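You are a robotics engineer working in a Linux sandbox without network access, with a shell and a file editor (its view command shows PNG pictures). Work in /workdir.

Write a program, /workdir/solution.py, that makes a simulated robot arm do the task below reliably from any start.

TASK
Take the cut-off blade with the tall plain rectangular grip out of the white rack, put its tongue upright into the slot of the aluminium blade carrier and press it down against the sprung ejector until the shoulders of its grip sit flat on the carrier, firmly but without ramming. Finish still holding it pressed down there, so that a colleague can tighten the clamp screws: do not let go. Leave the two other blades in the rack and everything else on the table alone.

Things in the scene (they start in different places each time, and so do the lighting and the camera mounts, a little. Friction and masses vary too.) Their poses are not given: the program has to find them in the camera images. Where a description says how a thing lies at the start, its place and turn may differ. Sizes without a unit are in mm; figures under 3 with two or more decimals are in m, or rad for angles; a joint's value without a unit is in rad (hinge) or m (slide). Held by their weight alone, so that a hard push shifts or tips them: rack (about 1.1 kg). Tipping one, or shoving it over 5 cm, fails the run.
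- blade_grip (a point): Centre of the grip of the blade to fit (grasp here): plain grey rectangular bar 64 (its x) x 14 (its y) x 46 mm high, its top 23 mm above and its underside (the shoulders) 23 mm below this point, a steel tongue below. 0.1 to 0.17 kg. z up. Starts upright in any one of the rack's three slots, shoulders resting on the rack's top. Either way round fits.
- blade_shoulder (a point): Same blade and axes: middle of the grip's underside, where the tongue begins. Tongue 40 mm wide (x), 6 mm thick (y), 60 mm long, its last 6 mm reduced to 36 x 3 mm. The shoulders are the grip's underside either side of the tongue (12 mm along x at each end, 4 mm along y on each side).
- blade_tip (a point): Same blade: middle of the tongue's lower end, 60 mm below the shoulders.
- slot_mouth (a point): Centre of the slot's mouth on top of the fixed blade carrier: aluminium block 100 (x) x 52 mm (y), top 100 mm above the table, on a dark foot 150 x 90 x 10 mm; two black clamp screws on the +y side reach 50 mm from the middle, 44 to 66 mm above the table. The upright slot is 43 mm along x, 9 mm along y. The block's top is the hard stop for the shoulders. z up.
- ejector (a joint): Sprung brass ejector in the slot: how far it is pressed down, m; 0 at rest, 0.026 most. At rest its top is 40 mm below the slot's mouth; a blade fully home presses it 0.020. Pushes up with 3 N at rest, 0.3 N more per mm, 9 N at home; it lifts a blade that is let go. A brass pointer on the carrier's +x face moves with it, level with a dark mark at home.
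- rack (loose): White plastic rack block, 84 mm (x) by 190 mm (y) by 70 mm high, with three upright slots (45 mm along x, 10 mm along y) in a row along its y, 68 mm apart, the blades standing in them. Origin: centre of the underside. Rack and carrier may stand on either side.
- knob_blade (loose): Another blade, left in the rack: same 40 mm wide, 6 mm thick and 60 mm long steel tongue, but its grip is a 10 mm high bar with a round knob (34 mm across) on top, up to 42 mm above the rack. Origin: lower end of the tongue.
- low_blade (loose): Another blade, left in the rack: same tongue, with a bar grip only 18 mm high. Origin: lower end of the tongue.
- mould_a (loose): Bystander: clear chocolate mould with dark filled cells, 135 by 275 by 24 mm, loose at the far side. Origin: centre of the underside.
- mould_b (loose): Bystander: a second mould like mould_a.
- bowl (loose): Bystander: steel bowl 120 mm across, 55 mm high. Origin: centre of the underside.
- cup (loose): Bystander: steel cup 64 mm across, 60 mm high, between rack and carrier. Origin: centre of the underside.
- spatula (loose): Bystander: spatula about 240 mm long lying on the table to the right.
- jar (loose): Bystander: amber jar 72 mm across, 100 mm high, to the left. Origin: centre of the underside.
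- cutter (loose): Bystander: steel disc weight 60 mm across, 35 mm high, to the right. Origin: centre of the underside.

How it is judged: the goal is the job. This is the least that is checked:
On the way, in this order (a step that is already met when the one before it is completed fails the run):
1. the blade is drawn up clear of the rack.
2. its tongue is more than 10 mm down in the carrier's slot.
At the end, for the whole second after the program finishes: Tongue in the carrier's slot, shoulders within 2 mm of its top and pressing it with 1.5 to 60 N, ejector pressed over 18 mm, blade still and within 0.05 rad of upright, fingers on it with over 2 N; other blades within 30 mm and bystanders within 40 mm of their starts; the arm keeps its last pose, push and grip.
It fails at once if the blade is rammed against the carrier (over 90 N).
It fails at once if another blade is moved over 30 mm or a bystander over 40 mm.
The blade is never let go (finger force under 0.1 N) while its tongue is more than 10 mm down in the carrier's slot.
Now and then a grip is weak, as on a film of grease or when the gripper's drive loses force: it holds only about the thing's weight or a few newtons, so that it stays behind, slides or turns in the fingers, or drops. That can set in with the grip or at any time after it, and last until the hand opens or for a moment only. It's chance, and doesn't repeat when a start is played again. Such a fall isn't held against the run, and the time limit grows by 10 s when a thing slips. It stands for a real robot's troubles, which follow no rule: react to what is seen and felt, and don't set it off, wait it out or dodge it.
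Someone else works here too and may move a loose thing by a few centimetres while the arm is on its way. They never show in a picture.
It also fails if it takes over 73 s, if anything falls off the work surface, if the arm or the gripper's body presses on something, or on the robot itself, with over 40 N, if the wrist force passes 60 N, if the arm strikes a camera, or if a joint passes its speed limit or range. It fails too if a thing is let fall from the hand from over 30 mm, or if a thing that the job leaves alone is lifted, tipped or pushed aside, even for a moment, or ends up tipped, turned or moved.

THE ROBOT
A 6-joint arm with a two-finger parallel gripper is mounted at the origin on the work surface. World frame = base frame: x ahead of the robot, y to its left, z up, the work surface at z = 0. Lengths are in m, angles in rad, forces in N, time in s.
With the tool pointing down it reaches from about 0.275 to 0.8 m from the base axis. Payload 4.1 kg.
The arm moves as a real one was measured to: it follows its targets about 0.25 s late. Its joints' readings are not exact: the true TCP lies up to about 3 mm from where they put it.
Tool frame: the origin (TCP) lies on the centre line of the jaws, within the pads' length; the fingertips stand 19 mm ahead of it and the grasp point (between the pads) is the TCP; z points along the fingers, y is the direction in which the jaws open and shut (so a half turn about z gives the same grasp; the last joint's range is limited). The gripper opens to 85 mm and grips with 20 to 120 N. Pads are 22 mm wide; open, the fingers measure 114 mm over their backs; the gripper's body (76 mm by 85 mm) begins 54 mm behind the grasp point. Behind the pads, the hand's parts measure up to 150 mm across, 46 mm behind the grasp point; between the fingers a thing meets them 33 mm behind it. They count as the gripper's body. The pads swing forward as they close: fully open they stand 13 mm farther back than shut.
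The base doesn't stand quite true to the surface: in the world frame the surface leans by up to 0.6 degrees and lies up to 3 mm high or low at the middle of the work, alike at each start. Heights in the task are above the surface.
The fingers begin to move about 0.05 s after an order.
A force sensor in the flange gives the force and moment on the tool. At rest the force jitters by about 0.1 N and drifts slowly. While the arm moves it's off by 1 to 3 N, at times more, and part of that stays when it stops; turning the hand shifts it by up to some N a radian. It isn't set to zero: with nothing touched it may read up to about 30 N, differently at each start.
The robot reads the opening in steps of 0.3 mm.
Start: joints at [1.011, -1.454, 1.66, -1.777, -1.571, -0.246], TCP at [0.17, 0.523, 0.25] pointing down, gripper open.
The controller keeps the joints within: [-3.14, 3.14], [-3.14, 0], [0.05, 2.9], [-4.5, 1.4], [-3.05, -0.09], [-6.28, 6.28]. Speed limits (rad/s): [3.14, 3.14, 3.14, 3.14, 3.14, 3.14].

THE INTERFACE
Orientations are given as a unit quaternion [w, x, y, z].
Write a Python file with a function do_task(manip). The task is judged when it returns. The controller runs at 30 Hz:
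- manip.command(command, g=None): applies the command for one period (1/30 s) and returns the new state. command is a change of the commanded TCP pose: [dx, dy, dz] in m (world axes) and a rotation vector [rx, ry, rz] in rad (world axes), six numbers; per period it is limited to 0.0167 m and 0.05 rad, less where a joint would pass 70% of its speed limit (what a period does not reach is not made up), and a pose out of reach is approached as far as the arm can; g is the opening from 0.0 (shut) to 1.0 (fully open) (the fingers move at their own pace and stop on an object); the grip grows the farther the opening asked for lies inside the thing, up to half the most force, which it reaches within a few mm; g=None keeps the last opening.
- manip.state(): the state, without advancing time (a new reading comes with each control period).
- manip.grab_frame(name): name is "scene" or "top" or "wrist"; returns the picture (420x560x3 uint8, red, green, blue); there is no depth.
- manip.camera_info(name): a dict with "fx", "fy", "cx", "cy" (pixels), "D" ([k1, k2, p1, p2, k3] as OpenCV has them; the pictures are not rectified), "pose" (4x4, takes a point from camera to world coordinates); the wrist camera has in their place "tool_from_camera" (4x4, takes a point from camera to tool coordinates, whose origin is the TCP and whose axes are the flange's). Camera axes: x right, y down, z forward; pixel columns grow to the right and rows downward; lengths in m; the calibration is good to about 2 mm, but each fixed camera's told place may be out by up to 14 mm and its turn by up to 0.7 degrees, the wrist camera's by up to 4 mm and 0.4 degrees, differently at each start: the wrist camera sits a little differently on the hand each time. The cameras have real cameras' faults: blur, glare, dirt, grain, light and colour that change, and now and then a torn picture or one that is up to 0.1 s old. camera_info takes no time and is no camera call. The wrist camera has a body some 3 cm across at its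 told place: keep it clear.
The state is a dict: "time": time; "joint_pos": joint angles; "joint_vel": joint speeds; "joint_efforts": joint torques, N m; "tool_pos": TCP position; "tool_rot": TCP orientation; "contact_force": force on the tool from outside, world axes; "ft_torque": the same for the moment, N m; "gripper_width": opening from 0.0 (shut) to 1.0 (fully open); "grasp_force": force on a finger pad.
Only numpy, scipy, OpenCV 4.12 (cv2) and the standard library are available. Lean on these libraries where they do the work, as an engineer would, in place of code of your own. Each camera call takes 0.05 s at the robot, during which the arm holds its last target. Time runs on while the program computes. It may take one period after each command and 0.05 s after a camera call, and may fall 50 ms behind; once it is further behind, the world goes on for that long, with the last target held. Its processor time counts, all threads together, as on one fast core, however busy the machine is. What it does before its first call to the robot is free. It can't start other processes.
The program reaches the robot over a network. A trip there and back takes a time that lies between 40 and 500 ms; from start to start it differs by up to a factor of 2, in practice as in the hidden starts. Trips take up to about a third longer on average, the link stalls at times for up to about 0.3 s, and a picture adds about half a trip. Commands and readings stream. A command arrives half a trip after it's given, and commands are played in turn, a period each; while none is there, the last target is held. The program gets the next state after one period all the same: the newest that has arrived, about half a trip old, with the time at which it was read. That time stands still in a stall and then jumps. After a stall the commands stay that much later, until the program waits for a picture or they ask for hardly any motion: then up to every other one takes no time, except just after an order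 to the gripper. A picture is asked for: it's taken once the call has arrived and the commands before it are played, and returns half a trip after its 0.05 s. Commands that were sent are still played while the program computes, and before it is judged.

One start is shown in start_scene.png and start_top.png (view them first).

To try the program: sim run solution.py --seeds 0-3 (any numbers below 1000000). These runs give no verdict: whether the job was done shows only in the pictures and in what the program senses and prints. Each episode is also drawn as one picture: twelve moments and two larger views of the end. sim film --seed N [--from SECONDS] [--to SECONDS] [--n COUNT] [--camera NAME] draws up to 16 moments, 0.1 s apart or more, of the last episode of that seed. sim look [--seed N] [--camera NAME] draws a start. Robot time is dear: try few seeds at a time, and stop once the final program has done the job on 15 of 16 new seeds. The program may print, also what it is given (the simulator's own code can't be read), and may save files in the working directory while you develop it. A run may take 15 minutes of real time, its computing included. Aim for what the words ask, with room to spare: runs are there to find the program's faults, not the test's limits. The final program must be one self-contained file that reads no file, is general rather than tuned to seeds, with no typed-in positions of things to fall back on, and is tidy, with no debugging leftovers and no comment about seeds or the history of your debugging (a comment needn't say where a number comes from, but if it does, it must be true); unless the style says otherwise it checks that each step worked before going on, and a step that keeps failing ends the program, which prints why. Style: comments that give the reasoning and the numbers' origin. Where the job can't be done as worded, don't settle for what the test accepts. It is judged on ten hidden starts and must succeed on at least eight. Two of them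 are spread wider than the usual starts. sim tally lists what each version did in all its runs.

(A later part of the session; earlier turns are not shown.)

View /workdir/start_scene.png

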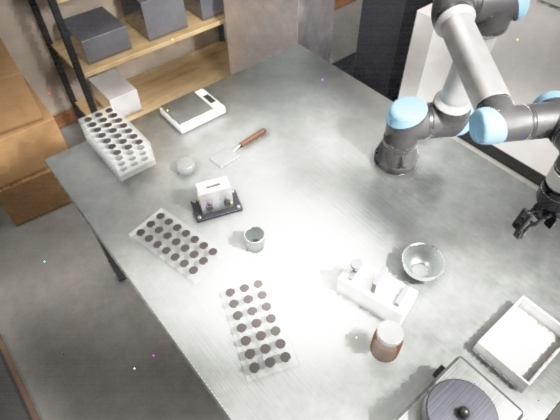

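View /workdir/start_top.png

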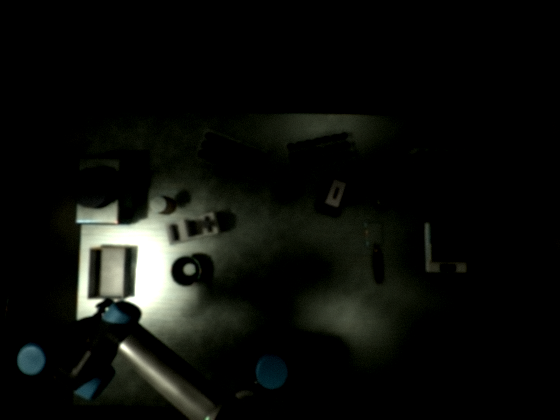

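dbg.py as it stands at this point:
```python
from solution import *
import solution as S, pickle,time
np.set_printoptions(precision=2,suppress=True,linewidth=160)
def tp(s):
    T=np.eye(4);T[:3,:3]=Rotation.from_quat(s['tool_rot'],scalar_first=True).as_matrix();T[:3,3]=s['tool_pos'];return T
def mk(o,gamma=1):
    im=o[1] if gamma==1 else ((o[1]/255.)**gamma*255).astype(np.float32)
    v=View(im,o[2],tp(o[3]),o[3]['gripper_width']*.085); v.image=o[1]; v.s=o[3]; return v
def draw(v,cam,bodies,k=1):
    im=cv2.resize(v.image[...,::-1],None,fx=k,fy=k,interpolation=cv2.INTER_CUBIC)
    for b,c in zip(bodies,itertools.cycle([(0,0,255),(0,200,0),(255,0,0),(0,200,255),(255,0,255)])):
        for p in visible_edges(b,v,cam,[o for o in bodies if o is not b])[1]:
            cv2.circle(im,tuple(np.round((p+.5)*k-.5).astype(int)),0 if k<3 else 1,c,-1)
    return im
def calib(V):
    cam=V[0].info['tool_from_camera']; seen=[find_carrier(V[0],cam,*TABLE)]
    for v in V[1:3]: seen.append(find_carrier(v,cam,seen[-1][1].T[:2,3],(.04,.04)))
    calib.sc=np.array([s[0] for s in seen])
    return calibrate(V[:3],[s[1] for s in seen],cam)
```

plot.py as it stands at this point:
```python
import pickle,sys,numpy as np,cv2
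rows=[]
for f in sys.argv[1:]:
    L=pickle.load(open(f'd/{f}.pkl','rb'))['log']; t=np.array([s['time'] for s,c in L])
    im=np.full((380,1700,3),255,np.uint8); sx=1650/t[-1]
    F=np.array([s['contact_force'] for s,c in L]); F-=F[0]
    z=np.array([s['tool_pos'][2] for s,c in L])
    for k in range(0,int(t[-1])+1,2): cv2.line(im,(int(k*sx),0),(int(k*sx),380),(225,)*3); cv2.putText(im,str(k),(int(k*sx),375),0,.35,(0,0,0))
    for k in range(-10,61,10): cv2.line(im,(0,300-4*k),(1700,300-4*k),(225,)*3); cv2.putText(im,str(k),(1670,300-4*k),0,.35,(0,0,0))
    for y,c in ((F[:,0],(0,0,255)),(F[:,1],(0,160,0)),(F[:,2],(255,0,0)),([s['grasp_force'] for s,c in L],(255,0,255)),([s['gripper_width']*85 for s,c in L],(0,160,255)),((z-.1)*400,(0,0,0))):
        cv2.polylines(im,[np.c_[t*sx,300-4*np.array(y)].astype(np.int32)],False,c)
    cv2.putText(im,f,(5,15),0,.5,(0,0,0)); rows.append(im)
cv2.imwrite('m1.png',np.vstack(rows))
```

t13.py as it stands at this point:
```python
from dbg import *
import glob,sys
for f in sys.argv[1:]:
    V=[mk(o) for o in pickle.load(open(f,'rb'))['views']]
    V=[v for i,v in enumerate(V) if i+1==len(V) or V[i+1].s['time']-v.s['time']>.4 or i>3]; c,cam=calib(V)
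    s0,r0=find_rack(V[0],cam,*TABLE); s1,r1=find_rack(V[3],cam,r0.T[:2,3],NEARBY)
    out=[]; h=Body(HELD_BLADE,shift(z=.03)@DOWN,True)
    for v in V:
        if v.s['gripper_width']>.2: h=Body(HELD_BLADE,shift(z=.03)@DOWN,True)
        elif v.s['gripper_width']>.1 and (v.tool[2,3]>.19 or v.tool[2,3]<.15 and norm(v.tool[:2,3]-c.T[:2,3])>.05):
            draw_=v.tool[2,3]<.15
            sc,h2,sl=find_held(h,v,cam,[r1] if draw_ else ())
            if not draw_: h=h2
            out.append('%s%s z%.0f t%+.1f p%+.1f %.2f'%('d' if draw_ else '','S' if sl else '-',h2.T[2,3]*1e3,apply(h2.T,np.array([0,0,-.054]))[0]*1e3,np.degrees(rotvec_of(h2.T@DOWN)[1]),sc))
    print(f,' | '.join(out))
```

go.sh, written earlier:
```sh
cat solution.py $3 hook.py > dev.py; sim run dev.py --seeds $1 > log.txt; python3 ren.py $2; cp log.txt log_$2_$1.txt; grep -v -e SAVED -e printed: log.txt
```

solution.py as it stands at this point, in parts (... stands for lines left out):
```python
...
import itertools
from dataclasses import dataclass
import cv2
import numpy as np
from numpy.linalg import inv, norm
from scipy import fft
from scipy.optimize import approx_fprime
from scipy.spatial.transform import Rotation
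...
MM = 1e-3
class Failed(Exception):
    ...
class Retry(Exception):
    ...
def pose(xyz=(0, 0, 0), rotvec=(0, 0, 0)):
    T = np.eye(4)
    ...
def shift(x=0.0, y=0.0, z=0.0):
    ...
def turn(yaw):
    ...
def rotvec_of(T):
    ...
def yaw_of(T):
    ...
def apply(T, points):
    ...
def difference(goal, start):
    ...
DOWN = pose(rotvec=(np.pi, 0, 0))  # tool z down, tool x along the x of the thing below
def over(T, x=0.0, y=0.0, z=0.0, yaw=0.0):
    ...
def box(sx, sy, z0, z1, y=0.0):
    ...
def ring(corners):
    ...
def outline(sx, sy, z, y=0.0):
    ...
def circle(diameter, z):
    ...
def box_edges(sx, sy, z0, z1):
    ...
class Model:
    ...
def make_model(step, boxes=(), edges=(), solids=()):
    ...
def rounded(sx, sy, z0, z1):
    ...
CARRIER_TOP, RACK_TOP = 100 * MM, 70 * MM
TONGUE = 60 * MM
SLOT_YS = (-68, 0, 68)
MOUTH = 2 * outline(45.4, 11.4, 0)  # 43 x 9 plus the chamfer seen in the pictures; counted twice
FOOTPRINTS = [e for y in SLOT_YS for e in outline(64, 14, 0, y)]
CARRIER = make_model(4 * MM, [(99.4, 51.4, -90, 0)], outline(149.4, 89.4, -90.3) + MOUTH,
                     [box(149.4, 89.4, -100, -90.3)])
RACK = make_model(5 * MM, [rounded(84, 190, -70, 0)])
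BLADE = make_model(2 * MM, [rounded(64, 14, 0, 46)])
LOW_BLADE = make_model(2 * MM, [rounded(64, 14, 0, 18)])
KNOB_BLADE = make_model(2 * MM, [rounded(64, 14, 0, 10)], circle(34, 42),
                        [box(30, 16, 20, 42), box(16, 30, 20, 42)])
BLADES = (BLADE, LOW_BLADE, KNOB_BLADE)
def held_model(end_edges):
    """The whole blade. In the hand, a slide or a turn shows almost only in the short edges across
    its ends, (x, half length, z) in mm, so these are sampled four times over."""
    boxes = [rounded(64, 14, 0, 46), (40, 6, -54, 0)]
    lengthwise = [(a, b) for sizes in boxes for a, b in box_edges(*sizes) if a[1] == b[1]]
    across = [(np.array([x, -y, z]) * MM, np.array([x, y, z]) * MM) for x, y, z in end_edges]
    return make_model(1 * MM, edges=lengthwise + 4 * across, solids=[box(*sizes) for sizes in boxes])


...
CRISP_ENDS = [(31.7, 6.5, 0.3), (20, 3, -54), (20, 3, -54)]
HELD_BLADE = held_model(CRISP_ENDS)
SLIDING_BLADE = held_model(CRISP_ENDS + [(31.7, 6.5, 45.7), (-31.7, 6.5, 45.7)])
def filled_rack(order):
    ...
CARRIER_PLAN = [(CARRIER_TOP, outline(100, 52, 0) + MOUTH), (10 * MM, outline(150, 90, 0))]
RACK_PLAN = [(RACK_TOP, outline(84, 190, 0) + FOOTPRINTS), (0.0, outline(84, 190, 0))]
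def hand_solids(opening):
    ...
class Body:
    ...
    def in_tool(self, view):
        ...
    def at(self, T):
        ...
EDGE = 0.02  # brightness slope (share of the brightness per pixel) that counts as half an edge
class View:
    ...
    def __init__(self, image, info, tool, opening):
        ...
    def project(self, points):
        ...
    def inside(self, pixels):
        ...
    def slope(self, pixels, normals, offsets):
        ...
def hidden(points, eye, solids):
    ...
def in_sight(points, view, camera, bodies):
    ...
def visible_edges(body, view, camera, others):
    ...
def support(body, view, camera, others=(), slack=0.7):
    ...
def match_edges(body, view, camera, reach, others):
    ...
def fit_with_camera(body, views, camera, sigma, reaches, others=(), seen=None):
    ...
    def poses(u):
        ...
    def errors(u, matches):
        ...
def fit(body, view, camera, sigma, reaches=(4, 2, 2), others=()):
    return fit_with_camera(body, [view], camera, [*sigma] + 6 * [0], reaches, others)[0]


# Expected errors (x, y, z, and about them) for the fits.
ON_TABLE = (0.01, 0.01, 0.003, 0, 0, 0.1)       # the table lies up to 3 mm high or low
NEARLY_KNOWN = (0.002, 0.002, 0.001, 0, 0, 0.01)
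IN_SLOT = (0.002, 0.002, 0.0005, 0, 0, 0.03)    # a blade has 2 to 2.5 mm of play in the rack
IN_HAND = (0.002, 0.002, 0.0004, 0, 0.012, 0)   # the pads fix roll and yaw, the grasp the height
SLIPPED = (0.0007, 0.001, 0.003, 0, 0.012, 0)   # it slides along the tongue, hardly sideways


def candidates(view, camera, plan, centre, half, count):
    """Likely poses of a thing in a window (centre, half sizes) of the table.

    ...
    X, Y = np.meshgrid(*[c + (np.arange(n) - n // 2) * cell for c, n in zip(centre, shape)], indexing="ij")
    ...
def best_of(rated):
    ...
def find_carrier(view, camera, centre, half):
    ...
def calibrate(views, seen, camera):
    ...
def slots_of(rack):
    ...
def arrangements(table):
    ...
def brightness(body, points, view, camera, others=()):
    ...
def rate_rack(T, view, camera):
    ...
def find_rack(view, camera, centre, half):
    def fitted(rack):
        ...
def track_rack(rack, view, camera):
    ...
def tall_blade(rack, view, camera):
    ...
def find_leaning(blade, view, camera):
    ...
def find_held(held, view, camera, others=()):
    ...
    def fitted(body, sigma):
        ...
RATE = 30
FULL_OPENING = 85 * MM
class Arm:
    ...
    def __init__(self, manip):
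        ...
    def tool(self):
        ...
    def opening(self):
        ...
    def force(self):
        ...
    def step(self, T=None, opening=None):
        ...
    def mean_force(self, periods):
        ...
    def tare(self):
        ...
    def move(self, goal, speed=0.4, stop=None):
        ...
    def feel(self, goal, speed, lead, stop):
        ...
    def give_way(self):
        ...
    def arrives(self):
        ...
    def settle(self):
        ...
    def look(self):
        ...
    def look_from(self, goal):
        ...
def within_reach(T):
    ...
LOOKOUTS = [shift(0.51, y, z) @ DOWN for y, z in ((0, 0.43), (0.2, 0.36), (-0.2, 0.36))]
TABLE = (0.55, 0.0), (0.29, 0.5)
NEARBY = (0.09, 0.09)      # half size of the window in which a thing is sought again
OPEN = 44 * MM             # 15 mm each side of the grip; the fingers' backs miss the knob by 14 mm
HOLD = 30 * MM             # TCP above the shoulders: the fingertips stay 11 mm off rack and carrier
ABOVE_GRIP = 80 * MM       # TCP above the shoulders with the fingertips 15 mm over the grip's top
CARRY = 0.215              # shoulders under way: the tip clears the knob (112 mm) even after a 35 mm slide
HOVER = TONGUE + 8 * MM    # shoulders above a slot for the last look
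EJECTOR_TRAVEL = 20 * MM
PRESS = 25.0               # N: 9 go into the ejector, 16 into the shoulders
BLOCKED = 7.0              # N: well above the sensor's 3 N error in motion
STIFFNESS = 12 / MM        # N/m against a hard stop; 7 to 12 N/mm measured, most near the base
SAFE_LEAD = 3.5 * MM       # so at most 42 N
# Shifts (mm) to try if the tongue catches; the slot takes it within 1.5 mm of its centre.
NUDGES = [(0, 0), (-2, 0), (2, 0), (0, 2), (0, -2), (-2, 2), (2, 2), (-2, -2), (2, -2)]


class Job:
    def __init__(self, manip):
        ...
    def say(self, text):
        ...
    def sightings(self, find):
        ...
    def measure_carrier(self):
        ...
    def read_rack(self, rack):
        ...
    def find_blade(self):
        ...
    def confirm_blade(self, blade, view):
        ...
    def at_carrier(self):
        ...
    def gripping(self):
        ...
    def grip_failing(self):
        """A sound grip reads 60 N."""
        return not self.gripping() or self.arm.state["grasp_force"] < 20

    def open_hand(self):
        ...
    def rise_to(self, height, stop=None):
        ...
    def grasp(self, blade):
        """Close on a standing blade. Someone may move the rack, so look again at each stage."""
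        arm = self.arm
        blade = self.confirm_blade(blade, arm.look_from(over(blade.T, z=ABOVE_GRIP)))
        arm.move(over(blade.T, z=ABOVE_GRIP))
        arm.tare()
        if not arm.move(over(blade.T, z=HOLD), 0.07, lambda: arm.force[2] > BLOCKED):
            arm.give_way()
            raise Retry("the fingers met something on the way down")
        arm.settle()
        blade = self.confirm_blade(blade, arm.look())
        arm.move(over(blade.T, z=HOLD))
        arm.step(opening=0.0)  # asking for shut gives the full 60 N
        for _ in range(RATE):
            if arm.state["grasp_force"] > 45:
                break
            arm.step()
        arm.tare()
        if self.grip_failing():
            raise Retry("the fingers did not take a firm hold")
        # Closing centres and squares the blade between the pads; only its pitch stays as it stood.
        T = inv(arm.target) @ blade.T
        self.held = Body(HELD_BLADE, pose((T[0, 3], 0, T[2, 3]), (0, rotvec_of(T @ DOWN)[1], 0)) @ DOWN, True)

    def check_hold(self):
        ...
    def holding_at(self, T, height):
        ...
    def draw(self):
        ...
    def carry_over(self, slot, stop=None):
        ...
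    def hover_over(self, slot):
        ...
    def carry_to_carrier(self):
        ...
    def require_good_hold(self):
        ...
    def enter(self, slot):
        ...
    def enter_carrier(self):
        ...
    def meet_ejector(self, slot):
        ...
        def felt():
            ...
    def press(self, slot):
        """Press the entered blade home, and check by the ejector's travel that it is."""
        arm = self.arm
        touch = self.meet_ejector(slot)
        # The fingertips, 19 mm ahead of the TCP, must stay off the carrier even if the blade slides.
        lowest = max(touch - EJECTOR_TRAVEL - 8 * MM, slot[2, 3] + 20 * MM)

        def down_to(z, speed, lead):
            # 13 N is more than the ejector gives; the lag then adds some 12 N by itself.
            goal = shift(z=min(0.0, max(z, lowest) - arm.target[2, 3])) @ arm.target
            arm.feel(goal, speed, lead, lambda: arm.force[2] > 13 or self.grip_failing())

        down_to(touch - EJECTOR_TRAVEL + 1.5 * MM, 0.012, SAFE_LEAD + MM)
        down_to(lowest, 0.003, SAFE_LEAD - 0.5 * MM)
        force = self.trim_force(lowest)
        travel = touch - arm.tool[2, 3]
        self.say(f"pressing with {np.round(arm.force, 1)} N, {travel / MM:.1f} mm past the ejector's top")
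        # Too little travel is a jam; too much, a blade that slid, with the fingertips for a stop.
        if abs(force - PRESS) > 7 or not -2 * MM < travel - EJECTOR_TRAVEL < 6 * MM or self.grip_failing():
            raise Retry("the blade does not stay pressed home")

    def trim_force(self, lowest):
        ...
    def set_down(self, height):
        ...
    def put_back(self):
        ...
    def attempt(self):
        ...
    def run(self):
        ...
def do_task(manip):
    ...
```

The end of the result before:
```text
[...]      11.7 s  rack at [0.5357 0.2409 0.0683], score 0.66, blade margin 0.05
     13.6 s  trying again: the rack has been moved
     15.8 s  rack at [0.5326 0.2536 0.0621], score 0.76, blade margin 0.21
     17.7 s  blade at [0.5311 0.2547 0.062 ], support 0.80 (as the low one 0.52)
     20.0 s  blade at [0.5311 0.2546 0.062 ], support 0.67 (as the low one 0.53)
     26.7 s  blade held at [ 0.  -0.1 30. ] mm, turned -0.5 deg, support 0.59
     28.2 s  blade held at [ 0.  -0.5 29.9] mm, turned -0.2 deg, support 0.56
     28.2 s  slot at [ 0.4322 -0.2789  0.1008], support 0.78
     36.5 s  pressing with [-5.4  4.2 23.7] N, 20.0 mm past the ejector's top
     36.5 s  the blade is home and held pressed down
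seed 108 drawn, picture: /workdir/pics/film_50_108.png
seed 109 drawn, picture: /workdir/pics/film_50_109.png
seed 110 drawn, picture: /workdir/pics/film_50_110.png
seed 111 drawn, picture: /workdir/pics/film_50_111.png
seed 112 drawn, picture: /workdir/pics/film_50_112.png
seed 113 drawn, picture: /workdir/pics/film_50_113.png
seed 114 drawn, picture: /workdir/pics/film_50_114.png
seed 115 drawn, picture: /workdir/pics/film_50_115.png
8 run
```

```bash
cd /workdir; sim film --seed 113 --from 16 --to 51.5 --n 16 --camera wrist; sim film --seed 110 --from 20 --to 31.9 --n 8 --camera wrist
python3 - <<'E'
import cv2,numpy as np
ims=[]
for f in ('50_110','50_113','50_111','50_112','42_103','50_115'):
    im=cv2.imread(f'pics/film_{f}.png')[675:,:600]; c=cv2.resize(im[150:340,230:340],None,fx=3,fy=3,interpolation=cv2.INTER_CUBIC)
    c=(255*(c/255.)**.6).astype(np.uint8); cv2.putText(c,f,(5,20),0,.7,(0,0,255),2); ims.append(c)
cv2.imwrite('m1.png',np.hstack(ims))
E
```

View /workdir/m1.png

```text
picture: /workdir/pics/part_2_113.png
picture: /workdir/pics/part_3_110.png
```

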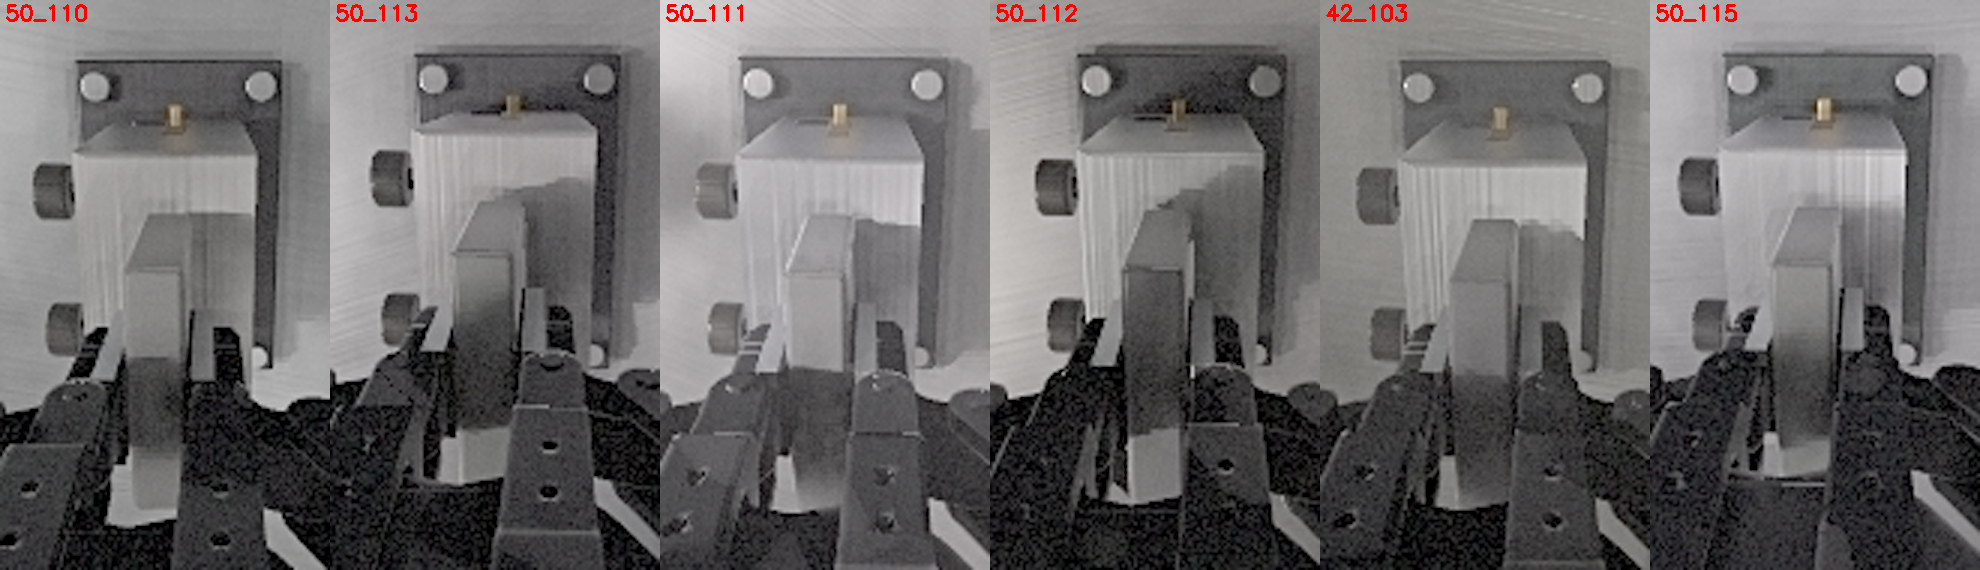

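View /workdir/pics/part_2_113.png

```bash
cd /workdir; bash go.sh 113 m; bash go.sh 110 m
```

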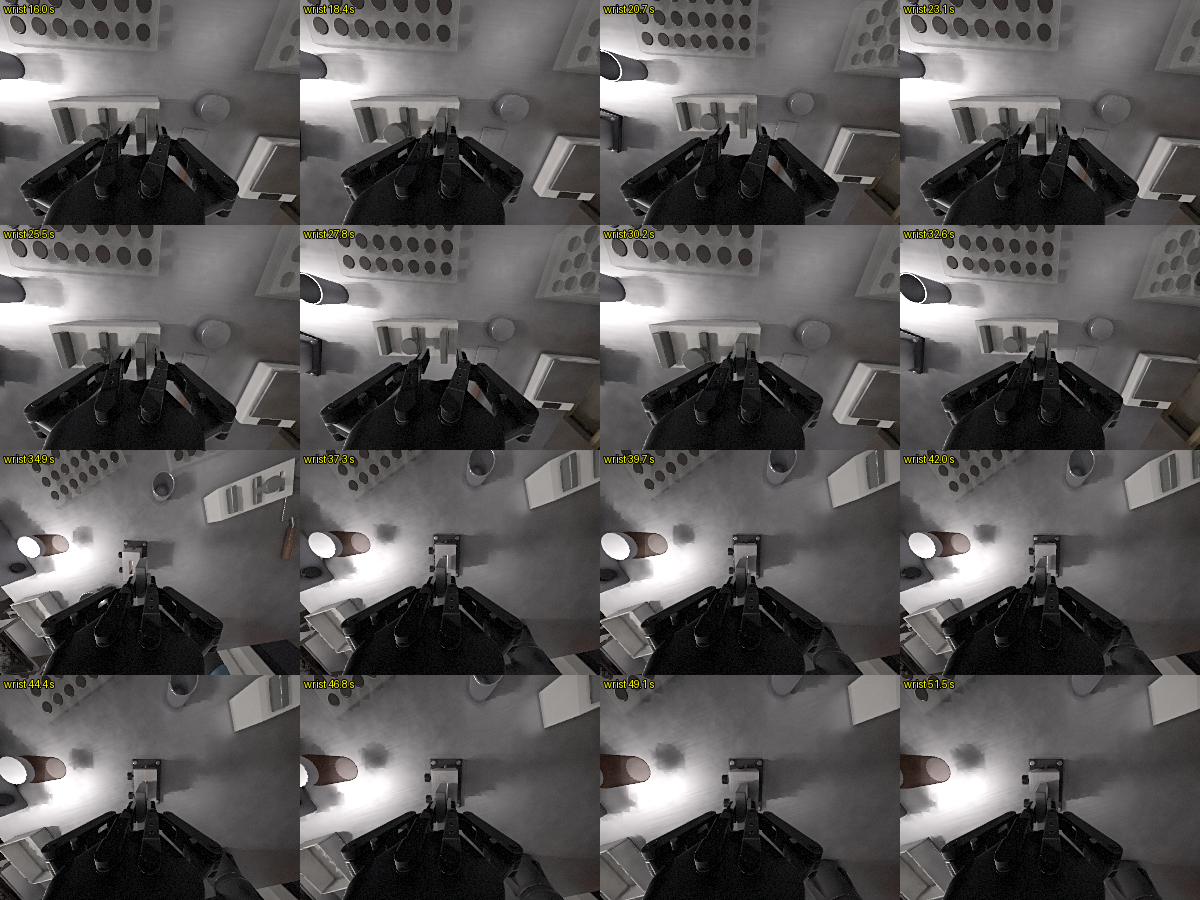

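```text
seed 113: ran (33.04 s, 1.94 s of it while the program computed)
  peaks (forces smoothed over 0.04 s; joint_speed as a share of its limit): {'wrist_N': 27.44, 'joint_speed': 0.61}
      8.7 s  carrier at [0.4202 0.1611 0.0998], support [0.8  0.87]
     11.5 s  rack at [ 0.5288 -0.23    0.0727], score 0.80, blade margin 0.08
     13.7 s  blade at [ 0.534  -0.2978  0.0725], support 0.62 (as the low one 0.65)
     15.9 s  blade at [ 0.5336 -0.2975  0.0725], support 0.78 (as the low one 0.53)
     22.3 s  blade held at [-0.1 -0.4 30. ] mm, turned -2.2 deg, support 0.68
     23.9 s  blade held at [-0.2 -0.4 29.9] mm, turned -2.6 deg, support 0.67
     23.9 s  slot at [0.4193 0.1613 0.0996], support 0.57
     31.6 s  pressing with [-6.6 -0.1 26. ] N, 19.6 mm past the ejector's top
     31.6 s  the blade is home and held pressed down
seed 113 drawn, picture: /workdir/pics/film_51_113.png
1 run
seed 110: ran (69.58 s, 3.47 s of it while the program computed)
  peaks (forces smoothed over 0.04 s; joint_speed as a share of its limit): {'wrist_N': 27.12, 'joint_speed': 0.42}
      8.8 s  carrier at [ 0.5804 -0.2434  0.1026], support [0.75 0.92]
     11.8 s  rack at [0.6151 0.2328 0.0663], score 0.66, blade margin 0.21
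     13.6 s  blade at [0.6121 0.1653 0.0661], support 0.58 (as the low one 0.56)
     16.0 s  blade at [0.6109 0.1654 0.0661], support 0.75 (as the low one 0.54)
     22.1 s  blade held at [ 0.8 -0.9 29.8] mm, turned 0.5 deg, support 0.65
     23.5 s  blade held at [ 0.7 -0.9 29.7] mm, turned 0.6 deg, support 0.64
     23.5 s  slot at [ 0.5808 -0.2427  0.1027], support 0.84
     36.3 s  pressing with [-4.2  2.1 16.1] N, 26.2 mm past the ejector's top
     36.3 s  trying again: the blade does not stay pressed home
     40.1 s  blade held at [-1.8 -1.1 29.6] mm, turned 0.8 deg, support 0.63
     41.9 s  blade held at [-1.8 -0.9 29.5] mm, turned 1.0 deg, support 0.56
     49.9 s  blade at [0.6135 0.1646 0.0651], support 0.64 (as the low one 0.57)
     52.1 s  blade at [0.6138 0.1647 0.0652], support 0.72 (as the low one 0.54)
     58.2 s  blade held at [ 0.1 -1.  29.8] mm, turned 0.6 deg, support 0.66
     59.7 s  blade held at [ 0.  -0.9 29.6] mm, turned 0.8 deg, support 0.64
     59.7 s  slot at [ 0.5809 -0.2427  0.1027], support 0.84
     68.1 s  pressing with [-12.4   3.4  24.3] N, 20.0 mm past the ejector's top
     68.1 s  the blade is home and held pressed down
seed 110 drawn, picture: /workdir/pics/film_52_110.png
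1 run
```

```bash
cd /workdir; cat > t15.py <<'E'
from dbg import *
ims=[]
for f in ('m113','m110'):
    r=pickle.load(open(f'd/{f}.pkl','rb'));V=[mk(o) for o in r['views']]; c,cam=calib(V)
    h=Body(HELD_BLADE,shift(z=.03)@DOWN,True)
    for v in [v for v in V if .1<v.s['gripper_width']<.2 and v.tool[2,3]>.19][:3]:
        h=fit(h,v,cam,IN_HAND); print(f,v.s['time'],h.T[:3,3]*1e3,np.degrees(rotvec_of(h.T@DOWN)[1]).round(1))
        ims.append(np.vstack([draw(v,cam,b,8)[1380:2000,1860:2200] for b in([],[h])]))
cv2.imwrite('m2.png',np.hstack(ims))
L=[s for s,c in r['log'] if 24<s['time']<36.4]
for s in L[::6]: print(round(s['time'],2),s['tool_pos']*1e3,(s['contact_force']-L[5]['contact_force']).round(1),round(s['grasp_force'],1))
E
python3 t15.py; python3 plot.py m110 m113
```

View /workdir/m2.png

View /workdir/m1.png

```text
m113 22.3167 [-0.1  -0.41 29.97] -2.2
m113 23.9417 [-0.17 -0.39 29.88] -2.6
m110 22.1083 [ 0.77 -0.9  29.84] 0.5
m110 23.525 [ 0.71 -0.86 29.68] 0.6
m110 40.1 [-1.77 -1.08 29.61] 0.8
24.02 [ 579.54 -243.32  200.26] [-0.3  0.9  1.1] 30.8
24.22 [ 579.79 -242.99  198.17] [-0.5  0.3  0.2] 30.8
24.44 [ 579.98 -242.73  196.61] [-0.4  0.3  1. ] 30.8
24.62 [ 580.01 -242.69  196.32] [-0.4  0.2  1.2] 30.8
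24.83 [ 580.04 -242.69  195.79] [-0.7  0.7  0.7] 30.8
25.03 [ 580.04 -242.7   193.98] [-1.1  0.4  0.7] 30.8
25.24 [ 580.05 -242.72  192.15] [-0.3  0.9  0.3] 30.8
25.43 [ 580.06 -242.74  190.37] [-1.1  1.   0.5] 30.8
25.61 [ 580.06 -242.76  188.76] [-0.6  0.9  0.5] 30.8
25.83 [ 580.07 -242.77  186.72] [-0.2  1.  -0. ] 30.8
26.03 [ 580.08 -242.79  184.81] [-1.2  0.7  0.5] 30.8
26.23 [ 580.09 -242.81  182.99] [-1.4  0.7  1. ] 30.8
26.43 [ 580.1  -242.83  181.28] [-0.5  0.7  0.3] 30.8
26.62 [ 580.11 -242.84  179.65] [-0.9  0.3  0.4] 30.8
26.81 [ 580.13 -242.86  178.34] [-0.6  0.9  0.1] 30.8
27.0 [ 580.14 -242.89  175.05] [-0.2  0.6  0.1] 30.8
27.23 [ 580.16 -242.93  170.56] [-0.3  1.   0.1] 30.8
27.43 [ 580.18 -242.98  166.42] [-0.1  0.7  0.3] 30.8
27.57 [ 580.2  -243.    163.63] [-0.7  0.9  0. ] 30.8
27.82 [ 580.2  -243.04  158.64] [-0.1  0.8  0.2] 30.8
28.03 [ 580.22 -243.07  157.07] [-0.2  0.3  0.5] 30.8
28.23 [ 580.24 -243.1   155.56] [-0.2 -0.   0.3] 30.8
28.43 [ 580.26 -243.12  151.95] [ 0.   0.6 -0.2] 30.8
28.62 [ 580.34 -243.21  149.05] [-1.5  0.5  3.2] 30.8
28.82 [ 580.4  -243.27  145.85] [-1.4  0.7  4.8] 30.8
29.03 [ 580.44 -243.32  142.33] [-1.7  1.6  5.2] 30.8
29.23 [ 580.48 -243.32  140.37] [-1.   1.2  5.5] 30.8
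29.43 [ 580.5  -243.32  139.7 ] [-1.   1.   5.2] 30.8
29.62 [ 580.51 -243.32  138.22] [-0.8  1.5  5.3] 30.8
29.83 [ 580.51 -243.34  136.  ] [-0.5  1.6  5.5] 63.8
30.02 [ 580.52 -243.34  134.12] [-1.   1.9  6.1] 63.9
30.23 [ 580.52 -243.35  132.61] [-1.4  1.8  6.4] 64.0
30.43 [ 580.52 -243.35  132.  ] [-1.3  1.6  6.9] 64.1
30.63 [ 580.52 -243.36  131.45] [-1.   1.9  7.2] 64.1
30.84 [ 580.53 -243.35  130.85] [-1.6  1.3  7.1] 64.1
31.02 [ 580.53 -243.36  130.34] [-1.6  1.5  7.2] 64.2
31.23 [ 580.53 -243.37  129.7 ] [-1.6  0.9  6.7] 64.2
31.43 [ 580.53 -243.37  129.13] [-1.5  1.2  7.2] 64.2
31.63 [ 580.54 -243.37  128.53] [-1.6  1.1  7.4] 64.3
31.83 [ 580.53 -243.37  128.09] [-1.6  1.   7.4] 64.3
32.03 [ 580.54 -243.38  127.58] [-2.2  1.5  7.8] 64.4
32.24 [ 580.53 -243.38  126.97] [-2.2  1.2  8.1] 64.4
32.43 [ 580.54 -243.38  126.42] [-2.2  1.4  8.4] 64.4
32.63 [ 580.54 -243.39  125.84] [-2.   1.8  8.3] 64.5
32.84 [ 580.54 -243.39  125.22] [-2.4  1.6  8.5] 64.5
33.03 [ 580.54 -243.39  124.66] [-2.2  1.5  9. ] 64.5
33.23 [ 580.55 -243.39  124.09] [-2.6  1.7  9.2] 64.6
33.44 [ 580.68 -243.5   123.96] [-3.6  2.3 15.6] 65.4
33.62 [ 580.71 -243.51  123.94] [-4.1  2.4 16.3] 65.6
33.82 [ 580.71 -243.52  123.94] [-4.7  2.5 17. ] 65.7
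34.03 [ 580.72 -243.51  123.94] [-4.4  2.4 17. ] 65.7
34.23 [ 580.71 -243.51  123.93] [-4.4  2.3 17.1] 65.7
34.43 [ 580.72 -243.51  123.94] [-4.5  2.6 16.9] 65.7
34.63 [ 580.71 -243.51  123.94] [-4.4  2.6 16.9] 65.7
34.83 [ 580.71 -243.52  123.94] [-4.4  2.6 16.9] 65.7
35.03 [ 580.72 -243.51  123.94] [-4.2  2.4 16.9] 65.7
35.11 [ 580.72 -243.51  123.94] [-4.2  2.6 16.9] 65.7
35.42 [ 580.71 -243.51  123.94] [-4.4  2.3 17.1] 65.7
35.63 [ 580.71 -243.51  123.94] [-4.4  2.5 16.9] 65.7
35.83 [ 580.72 -243.51  123.94] [-4.3  2.5 17.1] 65.7
36.02 [ 580.72 -243.51  123.94] [-4.4  2.1 16.8] 65.7
36.22 [ 580.72 -243.51  123.94] [-4.2  2.2 16.8] 65.7
```

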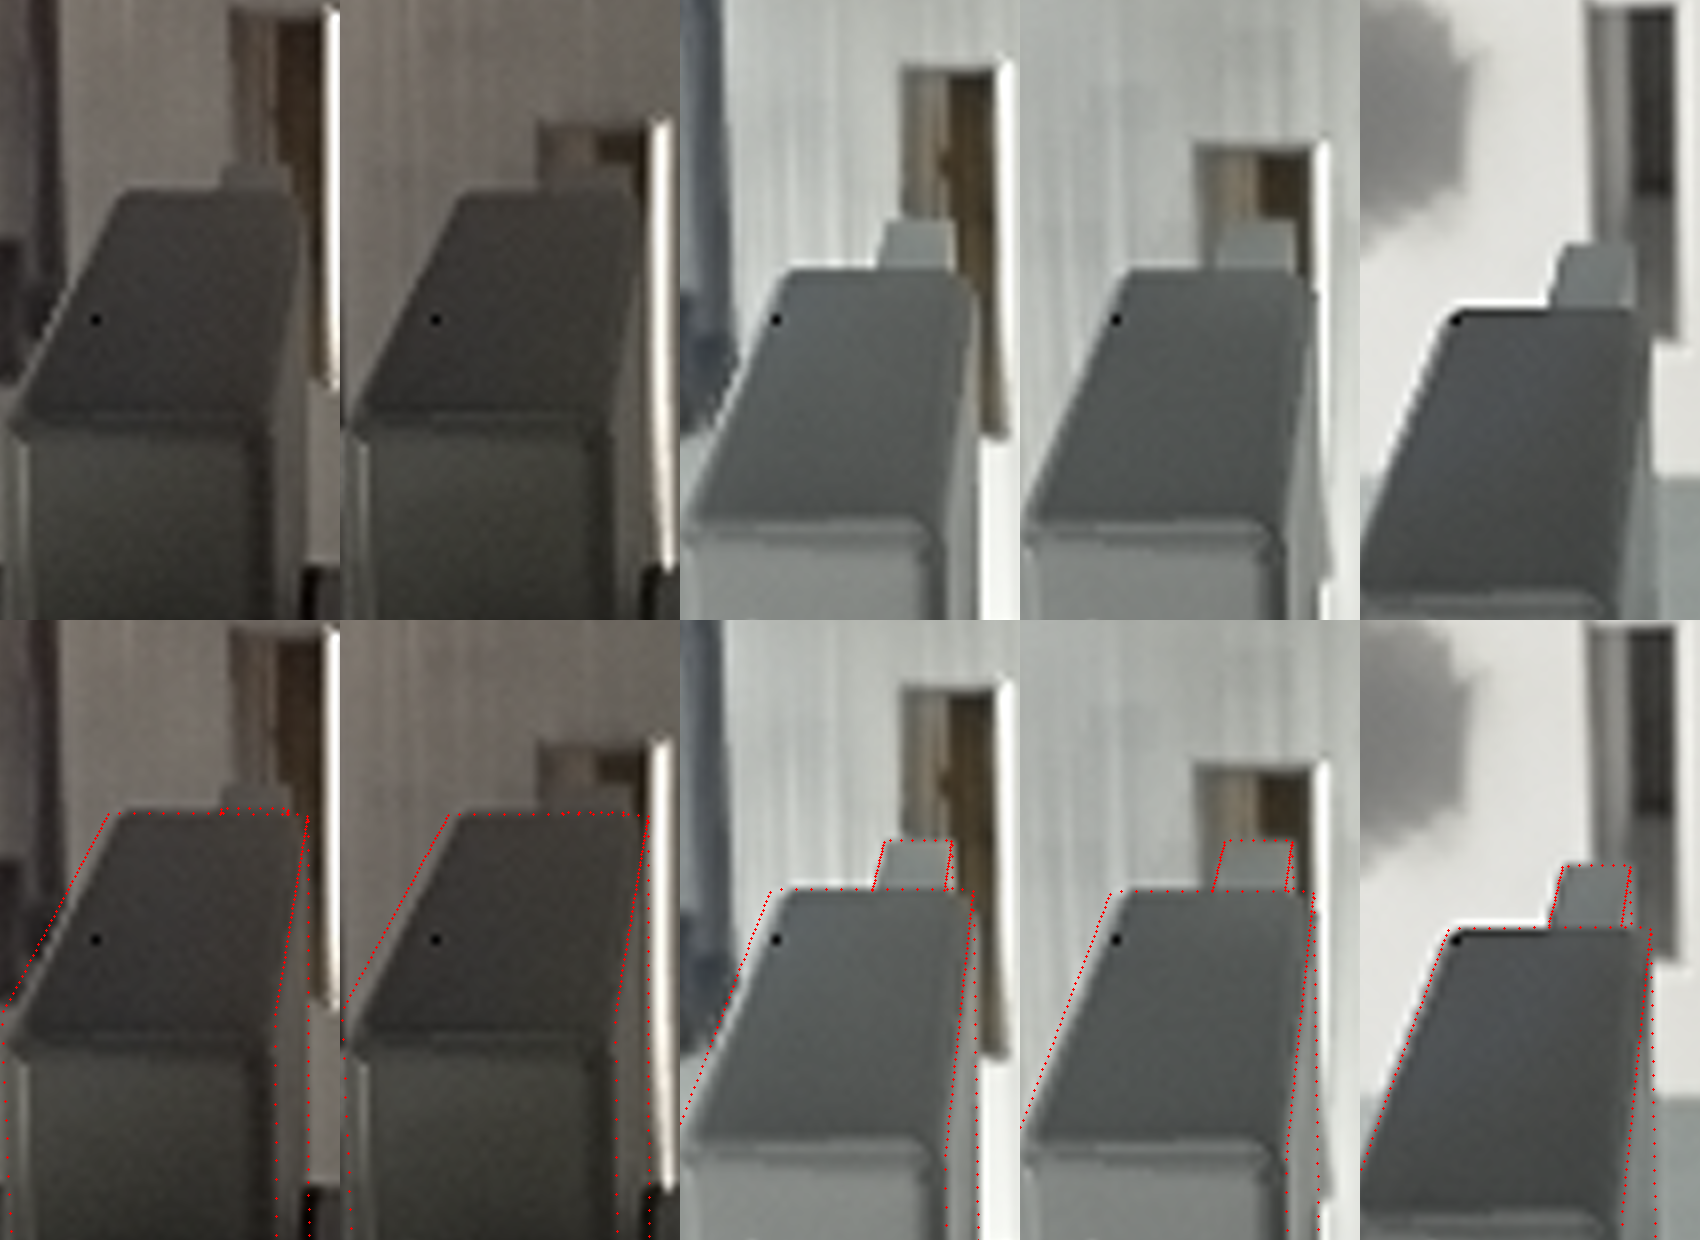

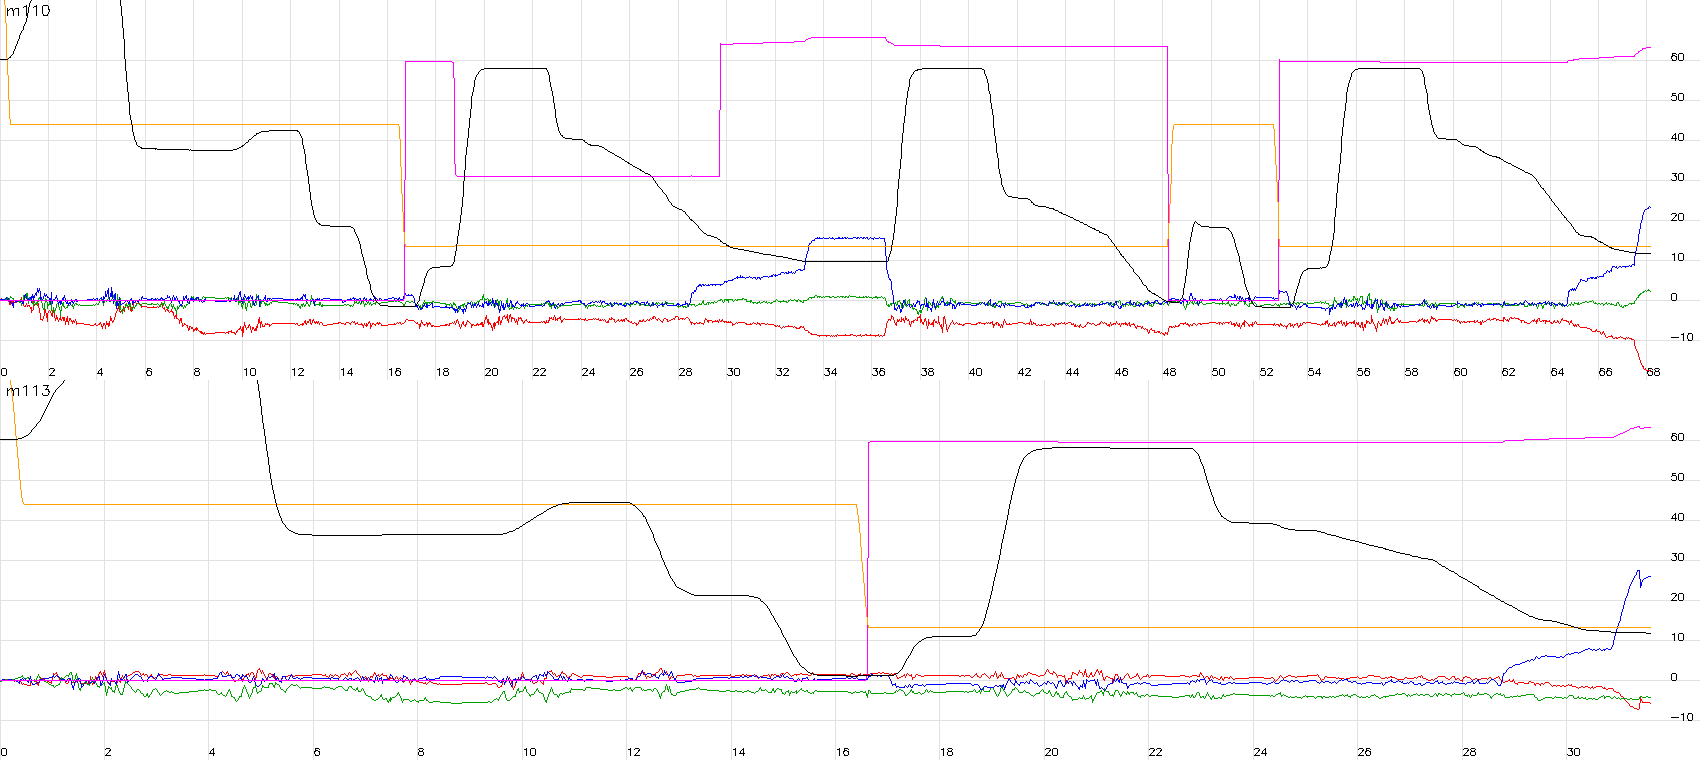

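```bash
cd /workdir; python3 - <<'E'
s=open('solution.py').read()
def rep(a,b):
    global s
    assert s.count(a)==1,a
    s=s.replace(a,b)
rep("IN_HAND = (0.002, 0.002, 0.0004, 0, 0.012, 0)   # the pads fix roll and yaw, the grasp the height",
    "IN_HAND = (0.002, 0.002, 0.0004, 0, 0, 0)       # unless it slips, it keeps its grasp's height and turn")
rep('''    return make_model(1 * MM, edges=lengthwise + 4 * across, solids=[box(*sizes) for sizes in boxes])''',
'''    # A thin collar under the shoulders masks the tongue where it would pass for the shoulder's edge.
    solids = [box(*sizes) for sizes in boxes] + [box(66, 13, -1, -0.2)]
    return make_model(1 * MM, edges=lengthwise + 4 * across, solids=solids)''')
rep("BLOCKED = 7.0 ","FIRM = 50.0                # N on a pad: a sound grip reads 58 to 65, and at 31 the blade was seen to slide\nBLOCKED = 7.0 ")
rep('''        """A sound grip reads 60 N."""
        return not self.gripping() or self.arm.state["grasp_force"] < 20''','''        return not self.gripping() or self.arm.state["grasp_force"] < FIRM''')
rep('arm.state["grasp_force"] > 45','arm.state["grasp_force"] > FIRM')
rep("FIRM = 50.0                # N on a pad: a sound grip reads 58 to 65, and at 31 the blade was seen to slide",
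    "FIRM = 50.0                # N on a pad: a sound grip reads 58 to 65, and half that cannot press")
rep("""with the fingertips for a stop.
        if abs(force - PRESS) > 7 or not -2 * MM""","""with the fingertips for a stop.
        # The touch may fall in a gap between readings, hence the 3 mm allowance.
        if abs(force - PRESS) > 7 or not -3 * MM""")
open('solution.py','w').write(s)
import pickle,glob,numpy as np
print('median grip',sorted(round(float(np.median([s['grasp_force'] for s,c in pickle.load(open(f,'rb'))['log'] if s['grasp_force']>40])),1) for f in glob.glob('d/[cijkm]*.pkl')))
E
export OMP_NUM_THREADS=1; python3 t13.py d/c[0-5].pkl >o1.txt & python3 t13.py d/c[6-9].pkl d/c1?.pkl > o2.txt & python3 t13.py d/i*.pkl d/j*.pkl >o3.txt & python3 t13.py d/k*.pkl d/m*.pkl > o4.txt; wait; cat o[1-4].txt | sed 's/ p+0.0//g; s/ p-0.0//g'
```

```text
median grip [58.8, 58.9, 58.9, 59.0, 59.2, 59.3, 59.3, 59.3, 59.3, 59.3, 59.4, 59.4, 59.4, 59.5, 59.6, 59.6, 59.7, 59.7, 59.8, 59.8, 59.9, 60.0, 62.1, 63.4]
d/c0.pkl d- z30 t+0.3 0.73 | d- z30 t+1.8 0.71 | - z30 t+0.1 0.68
d/c1.pkl d- z30 t+1.1 0.71 | d- z30 t+1.1 0.64 | d- z30 t+0.8 0.68 | - z30 t+1.1 0.68
d/c2.pkl d- z30 t+1.3 0.50 | d- z30 t+0.7 0.53 | d- z30 t+0.2 0.56 | - z30 t+0.6 0.66 | - z30 t+0.7 0.66 | d- z30 t+1.3 0.49 | d- z30 t+1.5 0.59 | - z30 t-0.5 0.68 | - z30 t-0.3 0.67
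d/c3.pkl d- z30 t+0.7 0.73 | d- z30 t+2.1 0.62 | - z30 t+0.7 0.68 | - z30 t+0.8 0.73 | d- z30 t+0.6 0.74 | d- z30 t+1.7 0.64 | - z30 t+0.6 0.66
d/c4.pkl d- z30 t+0.8 0.73 | - z30 t-0.1 0.73
d/c5.pkl d- z30 t+0.1 0.58 | - z30 t+0.6 0.54
d/c6.pkl d- z30 t+1.6 0.68 | - z30 t+0.1 0.78
d/c7.pkl d- z30 t+1.2 0.60 | - z30 t+0.3 0.64
d/c8.pkl d- z30 t+0.3 0.55 | - z30 t+0.6 0.78
d/c9.pkl d- z30 t+0.1 0.67 | - z30 t+0.5 0.63
d/c10.pkl d- z30 t+0.1 0.62 | - z30 t+0.4 0.68
d/c11.pkl d- z30 t-0.2 0.55 | d- z30 t-0.2 0.54 | - z30 t+0.2 0.65 | - z30 t+0.2 0.65 | - z30 t+0.2 0.66 | - z30 t+0.2 0.66 | - z30 t+0.2 0.63 | - z30 t+0.2 0.63 | - z30 t+0.2 0.66 | - z30 t+0.2 0.65
d/i11.pkl d- z30 t-0.1 0.64 | - z30 t-0.1 0.69 | - z30 t-0.1 0.69 | - z30 t-0.0 0.67
d/i12.pkl d- z30 t+1.0 0.59 | S z25 t+3.2 p+1.1 0.66 | - z25 t+3.0 p+1.1 0.58 | - z26 t+3.2 p+1.1 0.56
d/i13.pkl d- z30 t+0.1 0.71 | - z30 t+0.2 0.64
d/j4.pkl d- z30 t-0.6 0.78 | - z30 t-0.5 0.76 | d- z30 t+0.5 0.83 | - z30 t+0.6 0.74
d/j5.pkl d- z30 t-0.3 0.74 | - z30 t-0.3 0.62
d/j6.pkl d- z30 t-1.1 0.74 | - z30 t+0.3 0.58 | - z30 t+0.3 0.58
d/j7.pkl d- z30 t+0.0 0.76 | - z30 t+0.2 0.66 | - z30 t+0.3 0.71 | d- z30 t+0.1 0.77 | - z30 t+0.2 0.57
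d/k5.pkl d- z30 t+0.9 0.70 | d- z30 t-0.1 0.76 | - z30 t+0.1 0.71 | - z30 t-0.1 0.64 | - z30 t+0.2 0.69 | - z30 t+0.0 0.65
d/k6.pkl d- z30 t+0.0 0.75 | S z56 t+0.3 p+0.7 0.69 | - z56 t+0.6 p+0.7 0.54 | - z56 t+0.4 p+0.7 0.63 | d- z30 t-0.1 0.74 | d- z30 t-0.1 0.72 | - z30 t+0.1 0.61 | - z30 t-0.1 0.66
d/k7.pkl d- z30 t-0.2 0.75 | - z30 t-0.0 0.67 | - z30 t-0.1 0.65 | - z30 t-0.1 0.70 | d- z30 t+0.4 0.72 | - z30 t+0.6 0.58 | - z30 t+0.5 0.61
d/m110.pkl d- z30 t+0.5 0.69 | - z30 t+0.7 0.66 | - z30 t+0.7 0.61 | - z30 t-1.9 0.61 | d- z30 t-0.3 0.71 | - z30 t+0.0 0.65 | - z30 t+0.0 0.65
d/m113.pkl d- z30 t+0.2 0.74 | - z30 t+0.3 0.58 | - z30 t+0.2 0.70
```

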